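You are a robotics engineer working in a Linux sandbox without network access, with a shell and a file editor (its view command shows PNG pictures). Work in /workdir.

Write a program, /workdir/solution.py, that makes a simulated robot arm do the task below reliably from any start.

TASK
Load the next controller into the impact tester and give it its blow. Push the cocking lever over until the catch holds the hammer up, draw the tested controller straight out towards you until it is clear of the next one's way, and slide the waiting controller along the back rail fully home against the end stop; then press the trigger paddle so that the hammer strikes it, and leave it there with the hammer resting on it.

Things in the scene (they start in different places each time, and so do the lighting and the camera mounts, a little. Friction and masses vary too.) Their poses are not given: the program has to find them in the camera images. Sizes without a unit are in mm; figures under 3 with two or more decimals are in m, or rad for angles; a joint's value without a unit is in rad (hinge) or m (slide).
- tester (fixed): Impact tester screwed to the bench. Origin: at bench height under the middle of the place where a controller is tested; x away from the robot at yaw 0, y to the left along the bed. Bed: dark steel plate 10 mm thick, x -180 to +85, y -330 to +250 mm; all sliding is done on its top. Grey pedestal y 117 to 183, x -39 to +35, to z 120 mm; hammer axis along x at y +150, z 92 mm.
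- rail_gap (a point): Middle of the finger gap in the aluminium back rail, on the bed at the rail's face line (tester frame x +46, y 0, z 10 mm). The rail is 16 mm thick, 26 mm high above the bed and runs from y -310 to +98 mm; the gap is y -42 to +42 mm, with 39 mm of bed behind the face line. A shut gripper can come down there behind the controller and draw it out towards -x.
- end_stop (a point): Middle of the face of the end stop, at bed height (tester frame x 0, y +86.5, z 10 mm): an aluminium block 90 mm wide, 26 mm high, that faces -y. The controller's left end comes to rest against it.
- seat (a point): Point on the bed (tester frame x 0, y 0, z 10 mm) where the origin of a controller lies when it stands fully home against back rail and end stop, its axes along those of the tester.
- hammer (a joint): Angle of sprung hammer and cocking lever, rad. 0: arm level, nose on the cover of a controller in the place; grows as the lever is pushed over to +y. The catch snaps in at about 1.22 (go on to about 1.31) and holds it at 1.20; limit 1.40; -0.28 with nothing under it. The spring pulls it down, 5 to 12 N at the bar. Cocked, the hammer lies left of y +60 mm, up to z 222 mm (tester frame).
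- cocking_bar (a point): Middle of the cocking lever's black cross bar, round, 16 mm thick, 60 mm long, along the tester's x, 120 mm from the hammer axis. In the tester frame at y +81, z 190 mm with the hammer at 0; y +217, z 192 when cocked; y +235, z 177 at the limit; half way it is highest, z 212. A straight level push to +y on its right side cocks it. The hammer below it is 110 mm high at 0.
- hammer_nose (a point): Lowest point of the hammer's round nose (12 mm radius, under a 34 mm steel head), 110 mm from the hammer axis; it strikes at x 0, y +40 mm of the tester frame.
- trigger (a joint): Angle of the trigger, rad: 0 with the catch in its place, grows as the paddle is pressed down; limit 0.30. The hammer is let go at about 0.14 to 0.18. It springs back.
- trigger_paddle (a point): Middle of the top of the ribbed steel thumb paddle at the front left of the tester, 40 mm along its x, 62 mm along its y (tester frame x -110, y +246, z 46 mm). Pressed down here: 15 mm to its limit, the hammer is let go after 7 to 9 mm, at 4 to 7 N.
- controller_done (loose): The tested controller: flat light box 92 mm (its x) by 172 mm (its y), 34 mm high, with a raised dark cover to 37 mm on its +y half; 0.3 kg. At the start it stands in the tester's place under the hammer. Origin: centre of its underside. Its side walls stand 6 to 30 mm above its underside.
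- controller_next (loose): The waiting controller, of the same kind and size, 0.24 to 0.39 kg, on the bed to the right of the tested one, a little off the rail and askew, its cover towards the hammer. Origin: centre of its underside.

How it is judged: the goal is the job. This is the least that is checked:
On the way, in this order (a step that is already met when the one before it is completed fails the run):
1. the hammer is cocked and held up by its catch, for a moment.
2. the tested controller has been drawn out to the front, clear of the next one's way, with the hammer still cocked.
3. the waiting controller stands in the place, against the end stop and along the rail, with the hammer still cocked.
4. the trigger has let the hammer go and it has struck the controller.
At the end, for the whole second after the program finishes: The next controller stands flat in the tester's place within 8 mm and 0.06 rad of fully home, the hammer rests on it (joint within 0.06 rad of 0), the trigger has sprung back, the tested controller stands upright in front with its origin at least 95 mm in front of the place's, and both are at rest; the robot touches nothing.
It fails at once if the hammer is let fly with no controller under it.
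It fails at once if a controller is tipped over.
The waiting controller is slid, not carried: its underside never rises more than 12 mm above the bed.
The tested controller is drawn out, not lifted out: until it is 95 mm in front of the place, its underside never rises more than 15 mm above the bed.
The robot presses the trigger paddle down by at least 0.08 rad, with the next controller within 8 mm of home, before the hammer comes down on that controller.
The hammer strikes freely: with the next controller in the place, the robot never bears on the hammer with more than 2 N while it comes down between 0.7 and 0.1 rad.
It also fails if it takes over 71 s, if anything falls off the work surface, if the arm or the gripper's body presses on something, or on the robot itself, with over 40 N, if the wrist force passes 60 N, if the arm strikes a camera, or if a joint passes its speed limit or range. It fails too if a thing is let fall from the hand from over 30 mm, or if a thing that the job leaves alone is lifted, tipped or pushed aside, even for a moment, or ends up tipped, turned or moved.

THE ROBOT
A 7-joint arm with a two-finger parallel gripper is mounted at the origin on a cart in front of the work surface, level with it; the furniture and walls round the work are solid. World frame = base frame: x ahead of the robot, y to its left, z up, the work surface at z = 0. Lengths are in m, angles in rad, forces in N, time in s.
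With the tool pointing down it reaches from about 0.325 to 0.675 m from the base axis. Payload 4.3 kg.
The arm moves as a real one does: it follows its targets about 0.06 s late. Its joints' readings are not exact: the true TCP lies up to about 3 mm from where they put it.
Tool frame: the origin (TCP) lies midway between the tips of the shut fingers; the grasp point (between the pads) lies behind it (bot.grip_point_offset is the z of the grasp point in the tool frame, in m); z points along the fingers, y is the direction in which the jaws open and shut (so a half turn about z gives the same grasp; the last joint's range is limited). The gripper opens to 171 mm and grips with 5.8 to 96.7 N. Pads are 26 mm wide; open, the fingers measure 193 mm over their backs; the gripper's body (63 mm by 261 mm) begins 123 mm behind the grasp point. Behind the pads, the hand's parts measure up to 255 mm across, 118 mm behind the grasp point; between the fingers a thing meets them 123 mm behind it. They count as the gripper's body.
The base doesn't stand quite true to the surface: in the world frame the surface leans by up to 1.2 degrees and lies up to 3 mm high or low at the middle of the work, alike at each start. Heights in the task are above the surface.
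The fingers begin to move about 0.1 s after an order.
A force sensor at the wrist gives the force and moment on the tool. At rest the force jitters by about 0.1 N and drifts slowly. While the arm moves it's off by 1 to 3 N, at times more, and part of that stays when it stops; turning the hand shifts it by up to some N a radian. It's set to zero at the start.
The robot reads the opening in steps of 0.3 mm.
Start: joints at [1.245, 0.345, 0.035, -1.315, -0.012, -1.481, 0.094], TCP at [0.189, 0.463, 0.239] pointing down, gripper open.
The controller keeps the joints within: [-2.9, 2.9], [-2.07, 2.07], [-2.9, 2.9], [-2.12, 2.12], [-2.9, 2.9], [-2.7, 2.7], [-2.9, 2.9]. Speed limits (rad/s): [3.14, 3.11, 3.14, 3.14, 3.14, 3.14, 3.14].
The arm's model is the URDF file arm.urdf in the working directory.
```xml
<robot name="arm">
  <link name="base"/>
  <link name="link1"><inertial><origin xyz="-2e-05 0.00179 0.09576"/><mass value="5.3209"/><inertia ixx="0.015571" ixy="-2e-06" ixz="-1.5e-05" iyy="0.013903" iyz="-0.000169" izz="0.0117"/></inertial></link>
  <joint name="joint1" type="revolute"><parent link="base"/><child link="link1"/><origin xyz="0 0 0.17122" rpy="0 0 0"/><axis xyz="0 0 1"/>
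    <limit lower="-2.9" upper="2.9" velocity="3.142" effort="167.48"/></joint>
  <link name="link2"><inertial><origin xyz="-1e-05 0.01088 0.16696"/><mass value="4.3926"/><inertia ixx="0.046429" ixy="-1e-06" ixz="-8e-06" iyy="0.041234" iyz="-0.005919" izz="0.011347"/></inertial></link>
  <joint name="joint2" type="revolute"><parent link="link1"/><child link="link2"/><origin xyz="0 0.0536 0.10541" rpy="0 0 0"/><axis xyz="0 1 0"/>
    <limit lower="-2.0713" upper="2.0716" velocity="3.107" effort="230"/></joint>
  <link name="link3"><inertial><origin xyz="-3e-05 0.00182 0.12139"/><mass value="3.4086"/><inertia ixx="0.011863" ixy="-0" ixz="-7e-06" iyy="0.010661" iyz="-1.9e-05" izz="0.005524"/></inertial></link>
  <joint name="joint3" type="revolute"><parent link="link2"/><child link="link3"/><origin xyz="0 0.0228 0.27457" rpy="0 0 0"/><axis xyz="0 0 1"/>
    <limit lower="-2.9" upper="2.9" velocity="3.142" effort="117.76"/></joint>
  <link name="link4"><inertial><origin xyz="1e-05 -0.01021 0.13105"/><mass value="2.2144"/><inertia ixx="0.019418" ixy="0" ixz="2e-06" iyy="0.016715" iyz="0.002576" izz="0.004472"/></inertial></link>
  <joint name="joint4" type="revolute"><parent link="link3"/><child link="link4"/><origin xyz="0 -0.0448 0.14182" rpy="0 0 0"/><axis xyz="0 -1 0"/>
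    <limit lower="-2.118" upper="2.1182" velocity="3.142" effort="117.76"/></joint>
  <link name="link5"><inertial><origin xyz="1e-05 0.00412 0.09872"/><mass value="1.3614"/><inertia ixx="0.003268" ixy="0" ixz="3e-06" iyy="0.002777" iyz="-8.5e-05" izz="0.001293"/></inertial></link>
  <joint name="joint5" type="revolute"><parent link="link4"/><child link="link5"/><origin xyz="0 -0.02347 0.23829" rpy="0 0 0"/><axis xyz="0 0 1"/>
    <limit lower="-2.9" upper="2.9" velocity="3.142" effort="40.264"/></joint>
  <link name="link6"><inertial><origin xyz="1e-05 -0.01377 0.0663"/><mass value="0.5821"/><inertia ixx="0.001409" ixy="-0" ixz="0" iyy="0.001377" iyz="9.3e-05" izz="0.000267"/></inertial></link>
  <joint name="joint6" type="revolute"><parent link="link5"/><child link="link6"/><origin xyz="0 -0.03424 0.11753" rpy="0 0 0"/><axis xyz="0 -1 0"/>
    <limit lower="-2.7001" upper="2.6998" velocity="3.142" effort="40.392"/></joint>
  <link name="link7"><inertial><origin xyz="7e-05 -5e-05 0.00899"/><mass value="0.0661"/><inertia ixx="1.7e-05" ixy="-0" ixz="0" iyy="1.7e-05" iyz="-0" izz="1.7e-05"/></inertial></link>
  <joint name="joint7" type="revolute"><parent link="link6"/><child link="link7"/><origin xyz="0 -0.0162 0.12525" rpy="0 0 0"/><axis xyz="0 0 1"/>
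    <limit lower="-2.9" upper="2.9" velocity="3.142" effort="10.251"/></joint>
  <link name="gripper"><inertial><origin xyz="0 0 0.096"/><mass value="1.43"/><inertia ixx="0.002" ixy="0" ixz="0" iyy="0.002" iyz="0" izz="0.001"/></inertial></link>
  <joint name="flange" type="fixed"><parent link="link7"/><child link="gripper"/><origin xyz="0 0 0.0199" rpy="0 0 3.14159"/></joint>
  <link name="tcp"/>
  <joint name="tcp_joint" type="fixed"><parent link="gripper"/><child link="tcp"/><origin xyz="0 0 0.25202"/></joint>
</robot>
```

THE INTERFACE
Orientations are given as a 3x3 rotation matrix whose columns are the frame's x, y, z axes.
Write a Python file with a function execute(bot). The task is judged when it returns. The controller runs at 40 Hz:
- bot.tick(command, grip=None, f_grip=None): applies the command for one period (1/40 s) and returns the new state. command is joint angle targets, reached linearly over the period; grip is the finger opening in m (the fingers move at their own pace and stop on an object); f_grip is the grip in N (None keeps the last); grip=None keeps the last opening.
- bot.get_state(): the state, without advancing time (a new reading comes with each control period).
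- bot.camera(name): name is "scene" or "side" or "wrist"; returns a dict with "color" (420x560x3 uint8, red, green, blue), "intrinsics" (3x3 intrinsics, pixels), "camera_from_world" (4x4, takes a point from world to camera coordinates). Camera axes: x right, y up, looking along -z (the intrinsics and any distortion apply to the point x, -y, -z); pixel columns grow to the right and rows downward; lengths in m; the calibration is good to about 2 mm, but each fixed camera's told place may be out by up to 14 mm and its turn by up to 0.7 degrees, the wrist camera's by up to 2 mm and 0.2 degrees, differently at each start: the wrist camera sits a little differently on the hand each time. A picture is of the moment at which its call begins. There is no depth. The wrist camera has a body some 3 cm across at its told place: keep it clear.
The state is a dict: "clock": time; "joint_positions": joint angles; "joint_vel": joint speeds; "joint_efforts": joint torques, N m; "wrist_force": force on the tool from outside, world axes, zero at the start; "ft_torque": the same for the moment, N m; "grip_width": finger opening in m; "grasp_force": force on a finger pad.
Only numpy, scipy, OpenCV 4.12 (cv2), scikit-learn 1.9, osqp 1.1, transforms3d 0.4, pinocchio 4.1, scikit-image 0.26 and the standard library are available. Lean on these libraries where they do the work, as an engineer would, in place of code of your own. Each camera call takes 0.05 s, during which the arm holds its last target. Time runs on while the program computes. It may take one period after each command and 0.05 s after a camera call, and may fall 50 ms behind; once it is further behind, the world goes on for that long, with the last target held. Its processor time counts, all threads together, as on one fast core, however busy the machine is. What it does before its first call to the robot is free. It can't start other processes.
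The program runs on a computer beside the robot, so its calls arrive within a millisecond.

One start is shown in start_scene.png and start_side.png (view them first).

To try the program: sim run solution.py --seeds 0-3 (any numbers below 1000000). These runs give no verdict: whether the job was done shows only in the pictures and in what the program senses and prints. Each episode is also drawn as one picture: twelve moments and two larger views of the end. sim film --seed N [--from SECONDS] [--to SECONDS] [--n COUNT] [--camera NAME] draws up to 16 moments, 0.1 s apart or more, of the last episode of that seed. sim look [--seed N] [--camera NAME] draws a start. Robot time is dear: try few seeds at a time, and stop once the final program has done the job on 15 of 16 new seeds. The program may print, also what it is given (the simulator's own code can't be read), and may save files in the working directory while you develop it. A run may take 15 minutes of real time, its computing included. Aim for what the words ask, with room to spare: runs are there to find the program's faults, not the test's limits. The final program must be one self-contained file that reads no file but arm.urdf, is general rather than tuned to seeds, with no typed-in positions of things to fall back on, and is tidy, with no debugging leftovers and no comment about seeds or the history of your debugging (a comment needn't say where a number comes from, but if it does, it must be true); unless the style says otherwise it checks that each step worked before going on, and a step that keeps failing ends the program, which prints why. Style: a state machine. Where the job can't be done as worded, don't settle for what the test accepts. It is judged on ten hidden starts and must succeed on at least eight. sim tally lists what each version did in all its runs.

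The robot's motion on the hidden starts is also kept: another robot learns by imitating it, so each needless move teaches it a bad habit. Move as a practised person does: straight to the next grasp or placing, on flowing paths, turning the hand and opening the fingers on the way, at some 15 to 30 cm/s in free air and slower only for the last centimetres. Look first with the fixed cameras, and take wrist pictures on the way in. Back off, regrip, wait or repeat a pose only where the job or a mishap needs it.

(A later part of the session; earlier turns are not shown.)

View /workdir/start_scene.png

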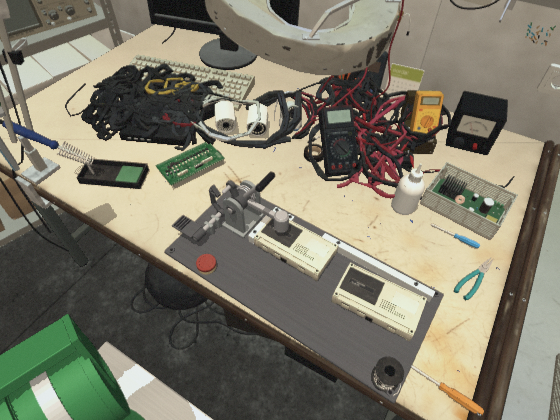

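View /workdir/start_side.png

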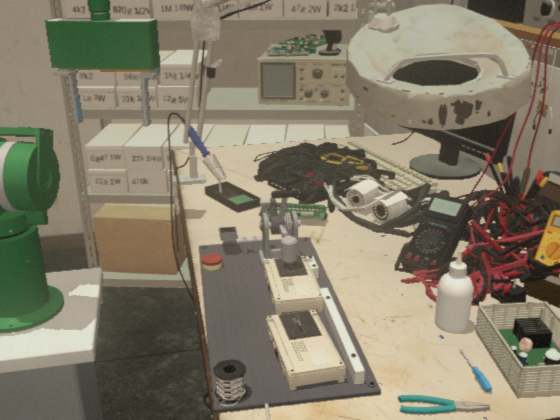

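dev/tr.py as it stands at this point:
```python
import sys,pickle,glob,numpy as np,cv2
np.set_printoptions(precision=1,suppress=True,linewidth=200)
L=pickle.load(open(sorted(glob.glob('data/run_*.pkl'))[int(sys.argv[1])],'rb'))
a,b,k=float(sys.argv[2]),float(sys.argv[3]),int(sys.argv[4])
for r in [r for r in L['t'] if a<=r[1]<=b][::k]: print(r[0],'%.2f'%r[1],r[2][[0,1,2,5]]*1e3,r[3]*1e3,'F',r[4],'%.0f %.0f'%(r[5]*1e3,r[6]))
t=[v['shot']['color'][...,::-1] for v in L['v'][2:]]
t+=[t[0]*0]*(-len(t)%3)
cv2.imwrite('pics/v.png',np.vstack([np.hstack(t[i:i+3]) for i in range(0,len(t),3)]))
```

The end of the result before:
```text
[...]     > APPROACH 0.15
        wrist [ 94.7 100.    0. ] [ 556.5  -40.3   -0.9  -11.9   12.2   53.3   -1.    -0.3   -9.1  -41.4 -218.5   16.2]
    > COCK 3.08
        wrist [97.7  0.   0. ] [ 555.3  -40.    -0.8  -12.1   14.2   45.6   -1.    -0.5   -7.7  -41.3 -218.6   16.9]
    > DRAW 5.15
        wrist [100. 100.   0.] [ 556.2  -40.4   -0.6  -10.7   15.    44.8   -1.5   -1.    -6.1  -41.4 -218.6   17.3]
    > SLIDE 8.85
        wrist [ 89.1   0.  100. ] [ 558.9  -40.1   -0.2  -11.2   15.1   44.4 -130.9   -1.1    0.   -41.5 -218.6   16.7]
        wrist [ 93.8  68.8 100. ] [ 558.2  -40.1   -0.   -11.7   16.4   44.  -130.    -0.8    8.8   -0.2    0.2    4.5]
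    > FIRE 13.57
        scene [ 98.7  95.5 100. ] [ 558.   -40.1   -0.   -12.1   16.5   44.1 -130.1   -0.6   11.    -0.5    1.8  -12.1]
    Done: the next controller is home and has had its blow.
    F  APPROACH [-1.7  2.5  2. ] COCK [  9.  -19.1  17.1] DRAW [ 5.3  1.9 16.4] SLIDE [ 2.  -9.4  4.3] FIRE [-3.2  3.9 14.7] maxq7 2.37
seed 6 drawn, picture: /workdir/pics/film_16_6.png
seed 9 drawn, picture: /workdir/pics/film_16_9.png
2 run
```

```bash
cd /workdir; python dev/tr.py -1 2.9 5.1 2;python dev/tr.py -1 7 8.9 3;python dev/tr.py -1 16 17 2; sim film --seed 6 --from 10.6 --to 13.6 --n 12 --camera wrist
```

```text
APPROACH 2.90 [  5.5  41.9 168.5  -0. ] [  5.6  34.4 173. ] F [1.2 1.2 1.1] 28 0
APPROACH 2.95 [  5.5  45.6 166.8  -0. ] [  7.1  39.9 171.3] F [1.1 1.3 0.8] 28 0
APPROACH 3.00 [  5.5  47.4 166.   -0. ] [  7.   44.7 169.4] F [ 0.3  2.1 -0.2] 28 0
APPROACH 3.05 [  5.5  47.9 165.7  -0. ] [  6.6  47.6 168. ] F [-0.3  1.7  0.2] 28 0
COCK 3.10 [  5.5  48.6 165.7  -0. ] [  6.3  48.6 167.3] F [0.2 0.1 0.1] 28 0
COCK 3.15 [  5.5  50.4 165.7  -0. ] [  6.2  48.8 167.1] F [ 0.4 -0.8  0.2] 28 0
COCK 3.20 [  5.5  54.3 165.8  -0. ] [  6.1  49.9 166.9] F [ 1.  -1.7  0.5] 28 0
COCK 3.25 [  5.4  59.9 167.   -0. ] [  6.1  53.  166.9] F [ 0.2 -1.9 -0.1] 28 0
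COCK 3.30 [  5.3  66.1 170.1  -0. ] [  6.3  58.3 167.1] F [ 0.7 -1.7  0.7] 28 0
COCK 3.35 [  5.2  72.4 174.1  -0. ] [  6.4  61.9 168.4] F [ -1.2 -18.3  17.1] 28 9
COCK 3.40 [  5.1  79.  177.8  -0. ] [  6.3  65.9 171.3] F [ -1.2 -19.1  16.7] 28 9
COCK 3.45 [  5.   85.7 181.1  -0. ] [  6.3  72.3 174.8] F [ -0.7 -14.3  12.3] 28 7
COCK 3.50 [  4.9  92.6 184.1  -0. ] [  6.3  80.  177.8] F [  0.4 -11.4  11.1] 28 5
COCK 3.55 [  4.8  99.7 186.6  -0. ] [  6.2  87.6 180.5] F [  1.2 -10.6   8.5] 28 5
COCK 3.60 [  4.7 106.9 188.6  -0. ] [  6.   95.2 182.9] F [ 1.3 -8.9  8.8] 28 4
COCK 3.65 [  4.6 114.2 190.3  -0. ] [  5.9 102.7 184.8] F [ 1.9 -7.8  7.2] 28 4
COCK 3.70 [  4.5 121.6 191.4  -0. ] [  5.8 110.3 186.7] F [ 2.2 -9.   6. ] 28 4
COCK 3.75 [  4.4 129.  192.1  -0. ] [  5.7 118.  188.3] F [ 4.  -7.1  0.7] 28 3
COCK 3.80 [  4.3 136.5 192.4  -0. ] [  5.3 125.9 189.5] F [ 5.  -6.6 -3.4] 28 3
COCK 3.85 [  4.2 144.  192.2  -0. ] [  4.7 133.4 190.3] F [ 3.9 -7.2 -3.5] 28 3
COCK 3.90 [  4.1 151.5 191.5  -0. ] [  4.3 140.7 190.4] F [ 4.2 -7.6 -4. ] 28 3
COCK 3.95 [  3.9 158.9 190.3  -0. ] [  4.2 148.  189.9] F [ 5.4 -7.7 -3.8] 28 4
COCK 4.00 [  3.8 166.2 188.7  -0. ] [  3.9 154.9 189. ] F [ 8.2 -8.4 -2.8] 28 4
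COCK 4.05 [  3.7 173.4 186.6  -0. ] [  3.5 161.6 187.7] F [ 9.  -9.1 -0.6] 28 4
COCK 4.10 [  3.6 180.4 184.   -0. ] [  3.2 168.5 186. ] F [ 8.1 -9.8 -1.4] 28 4
COCK 4.15 [  3.5 187.3 181.   -0. ] [  3.2 175.5 183.7] F [ 7.8 -9.6 -2.9] 28 5
COCK 4.20 [  3.4 193.2 177.9  -0. ] [  3.3 182.2 181.1] F [  6.2 -10.8  -4.9] 28 6
COCK 4.25 [  3.3 197.7 175.3  -0. ] [  3.3 188.2 178.3] F [  5.8 -12.4  -6.5] 28 6
COCK 4.30 [  3.3 201.  173.2  -0. ] [  3.4 193.1 175.6] F [  4.6 -11.2  -4.2] 28 6
COCK 4.35 [  3.2 203.7 171.4  -0. ] [  3.4 196.7 173.4] F [  4.8 -11.1  -3.4] 28 6
COCK 4.40 [  3.2 205.5 170.2  -0. ] [  3.4 199.4 171.6] F [  4.1 -11.3  -3.3] 28 6
COCK 4.45 [  3.2 206.  169.9  -0. ] [  3.4 201.2 170.4] F [  5.  -11.5  -3.6] 28 6
COCK 4.50 [  3.2 206.  169.9  -0. ] [  3.4 201.9 169.9] F [  4.3 -11.7  -3.1] 28 6
COCK 4.55 [  3.2 206.  169.9  -0. ] [  3.4 201.9 169.9] F [  4.2 -12.1  -2.4] 28 6
COCK 4.60 [  3.2 204.9 170.4  -0. ] [  3.4 201.9 169.9] F [  4.  -12.   -2.7] 28 6
COCK 4.65 [  3.2 202.4 171.6  -0. ] [  3.4 201.9 169.9] F [  4.3 -12.1  -2.6] 28 6
COCK 4.70 [  3.2 199.3 173.1  -0. ] [  3.6 201.3 170. ] F [ 1.  -7.4  3.3] 28 4
COCK 4.75 [  3.2 196.2 174.7  -0. ] [  4.  199.5 170.4] F [-1.5 -6.1  4.9] 28 3
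COCK 4.80 [  3.3 193.  176.2  -0. ] [  4.4 197.  171.4] F [-0.5 -5.4  5.1] 28 3
COCK 4.85 [  3.3 189.9 177.8  -0. ] [  4.3 194.1 172.6] F [ 1.2 -1.9  1. ] 28 0
COCK 4.90 [  3.3 186.8 179.3  -0. ] [  3.5 192.  173.5] F [0.8 0.8 0.5] 28 0
COCK 4.95 [  3.3 183.6 180.9  -0. ] [  2.7 188.9 174.8] F [ 0.1 -0.1  0.4] 28 0
COCK 5.00 [  3.3 181.  182.2  -0. ] [  2.  185.1 176.5] F [ 0.4 -0.6  0.1] 28 0
COCK 5.05 [  3.4 179.7 182.8  -0. ] [  1.9 181.6 178.4] F [ 0.2 -1.3 -0.1] 28 0
COCK 5.10 [  3.4 179.4 182.9  -0. ] [  2.4 179.4 180.2] F [ 0.7 -1.1  1. ] 28 0
DRAW 7.00 [ -2.  -10.5  40.5  -7.7] [ -1.  -10.   52.6] F [-0.9 -0.5  1.8] 118 0
DRAW 7.08 [ -2.  -10.5  30.2  -7.7] [  0.7 -10.1  43.3] F [ 1.4 -0.9 -0.4] 118 0
DRAW 7.15 [ -2.  -10.5  24.   -7.7] [-0.2 -9.8 32.5] F [ 1.  -1.3 -1.4] 118 0
DRAW 7.22 [ -2.  -10.5  22.1  -7.7] [-1.6 -9.8 25.2] F [ 0.7 -0.5 -1.9] 118 0
DRAW 7.30 [ -2.  -10.5  22.   -7.7] [-2.  -9.9 22.8] F [0.2 0.2 1.1] 118 0
DRAW 7.38 [ -2.  -10.5  22.   -7.7] [ -1.8 -10.1  22.7] F [ 0.5 -0.2  1.8] 117 0
DRAW 7.45 [ -2.  -10.5  22.   -7.7] [ -1.7 -10.1  22.7] F [0.3 0.1 2. ] 110 0
DRAW 7.53 [ -2.  -10.5  22.   -7.7] [ -1.6 -10.2  22.7] F [ 0.5 -0.1  1.8] 100 0
DRAW 7.60 [ -2.  -10.5  22.   -7.7] [ -1.6 -10.2  22.7] F [-0.2  0.3  1.3] 92 8
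DRAW 7.67 [ -4.5 -10.5  22.8  -7.6] [ -1.8 -10.4  22.6] F [ 1.8  1.8 16.1] 92 8
DRAW 7.75 [-11.2 -10.5  23.8  -7.2] [ -3.5 -10.7  21.8] F [ 5.3  0.4 16.4] 92 8
DRAW 7.83 [-21.7 -10.5  24.7  -6.5] [-11.5 -10.9  21.5] F [ 4.8  0.  10.6] 92 8
DRAW 7.90 [-33.  -10.5  25.2  -5.9] [-24.  -11.   21.6] F [2.  0.4 5.2] 92 8
DRAW 7.97 [-44.2 -10.5  25.3  -5.2] [-36.8 -11.1  21.7] F [1.1 0.6 3.3] 92 8
DRAW 8.05 [-55.5 -10.5  25.3  -4.5] [-48.5 -11.2  21.7] F [ 1.9 -0.   2. ] 92 8
DRAW 8.12 [-66.7 -10.5  25.3  -3.8] [-60.  -11.3  21.6] F [ 0.8 -0.   2. ] 92 8
DRAW 8.20 [-78.  -10.5  25.3  -3.1] [-71.4 -11.4  21.6] F [ 1.4 -0.7  0.4] 92 8
DRAW 8.28 [-89.2 -10.5  25.3  -2.5] [-82.8 -11.5  21.6] F [ 1.1 -0.7 -0.1] 92 8
DRAW 8.35 [-100.5  -10.5   25.3   -1.8] [-94.2 -11.6  21.6] F [ 0.6  0.  -0.4] 92 8
DRAW 8.43 [-111.7  -10.5   25.3   -1.1] [-105.6  -11.7   21.7] F [ 0.3  0.  -1.3] 92 8
DRAW 8.50 [-121.9  -10.5   25.3   -0.5] [-116.8  -11.8   21.8] F [-0.5  0.4 -0.5] 92 8
DRAW 8.57 [-128.   -10.5   25.3   -0.1] [-126.5  -11.9   22.1] F [-1.1  0.  -0.9] 92 8
DRAW 8.65 [-129.9  -10.5   25.3   -0. ] [-131.3  -11.9   22.8] F [-1.4  0.2 -1.4] 92 8
DRAW 8.72 [-130.   -10.5   25.3   -0. ] [-131.3  -11.5   23.7] F [ 0.6  0.3 -0.5] 92 8
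DRAW 8.80 [-130.   -10.5   25.3   -0. ] [-131.   -11.3   23.8] F [ 0.7 -0.1  2.2] 93 0
SLIDE 8.88 [-130.   -10.5   25.9   -0. ] [-130.9  -11.1   24. ] F [0.8 0.1 1.6] 101 0
FIRE 16.00 [-110.   259.    67.9 1250. ] [-106.8  260.4   82.1] F [-1.8  3.6  1.8] 1 0
FIRE 16.05 [-110.   259.    60.3 1250. ] [-107.2  260.5   73. ] F [-2.   2.4  1.2] 1 0
FIRE 16.10 [-110.   259.    54.7 1250. ] [-107.9  260.3   64.6] F [-1.5  3.6 -0.4] 1 0
FIRE 16.15 [-110.   259.    51.1 1250. ] [-108.6  260.2   58. ] F [-1.9  2.5 -0.4] 1 0
FIRE 16.20 [-110.  259.   49. 1250.] [-109.   260.1   53.5] F [-0.2 -0.   0.3] 1 0
FIRE 16.25 [-110.   259.    47.3 1250. ] [-109.2  260.    50.7] F [0.2 0.2 0.8] 1 0
FIRE 16.30 [-110.   259.    45.5 1250. ] [-109.2  260.    48.9] F [-0.2  0.4  1.1] 1 0
FIRE 16.35 [-110.   259.    43.8 1250. ] [-109.   259.7   47.2] F [ 0.2 -0.2  1.4] 1 0
FIRE 16.40 [-110.  259.   42. 1250.] [-108.9  259.5   45.4] F [0.5 0.2 1.8] 1 0
FIRE 16.45 [-110.   259.    40.3 1250. ] [-108.9  259.5   43.9] F [-2.9  2.4 14.4] 1 7
FIRE 16.50 [-110.   259.    38.5 1250. ] [-108.9  259.7   42.5] F [-3.2  1.5 13.7] 1 6
FIRE 16.55 [-110.   259.    36.8 1250. ] [-108.8  259.8   40.9] F [-2.7  0.9 12.8] 1 6
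FIRE 16.60 [-110.   259.    35.2 1250. ] [-108.8  259.8   39. ] F [1.6 0.5 1.3] 1 0
FIRE 16.65 [-110.   259.    34.2 1250. ] [-109.   259.5   36.8] F [0.5 0.  1.2] 1 0
FIRE 16.70 [-110.  259.   34. 1250.] [-109.1  259.3   35.2] F [1.1 0.7 1.7] 1 1
FIRE 16.75 [-110.  259.   34. 1250.] [-109.2  259.2   34.5] F [0.9 0.9 2.1] 1 1
FIRE 16.80 [-110.  259.   34. 1250.] [-109.3  259.1   34.4] F [0.8 0.9 2.6] 1 1
FIRE 16.85 [-110.  259.   34. 1250.] [-109.3  259.1   34.4] F [0.9 1.  2.6] 1 1
FIRE 16.90 [-110.   259.    35.3 1250. ] [-109.3  259.1   34.3] F [0.8 0.8 2.6] 1 1
FIRE 16.95 [-110.   259.    38.2 1250. ] [-109.3  259.1   34.3] F [0.6 0.5 2.6] 1 1
FIRE 17.00 [-110.   259.    43.2 1250. ] [-110.4  258.6   34.6] F [1.  0.7 0.1] 1 1
picture: /workdir/pics/part_0_6.png
```

View /workdir/pics/part_0_6.png

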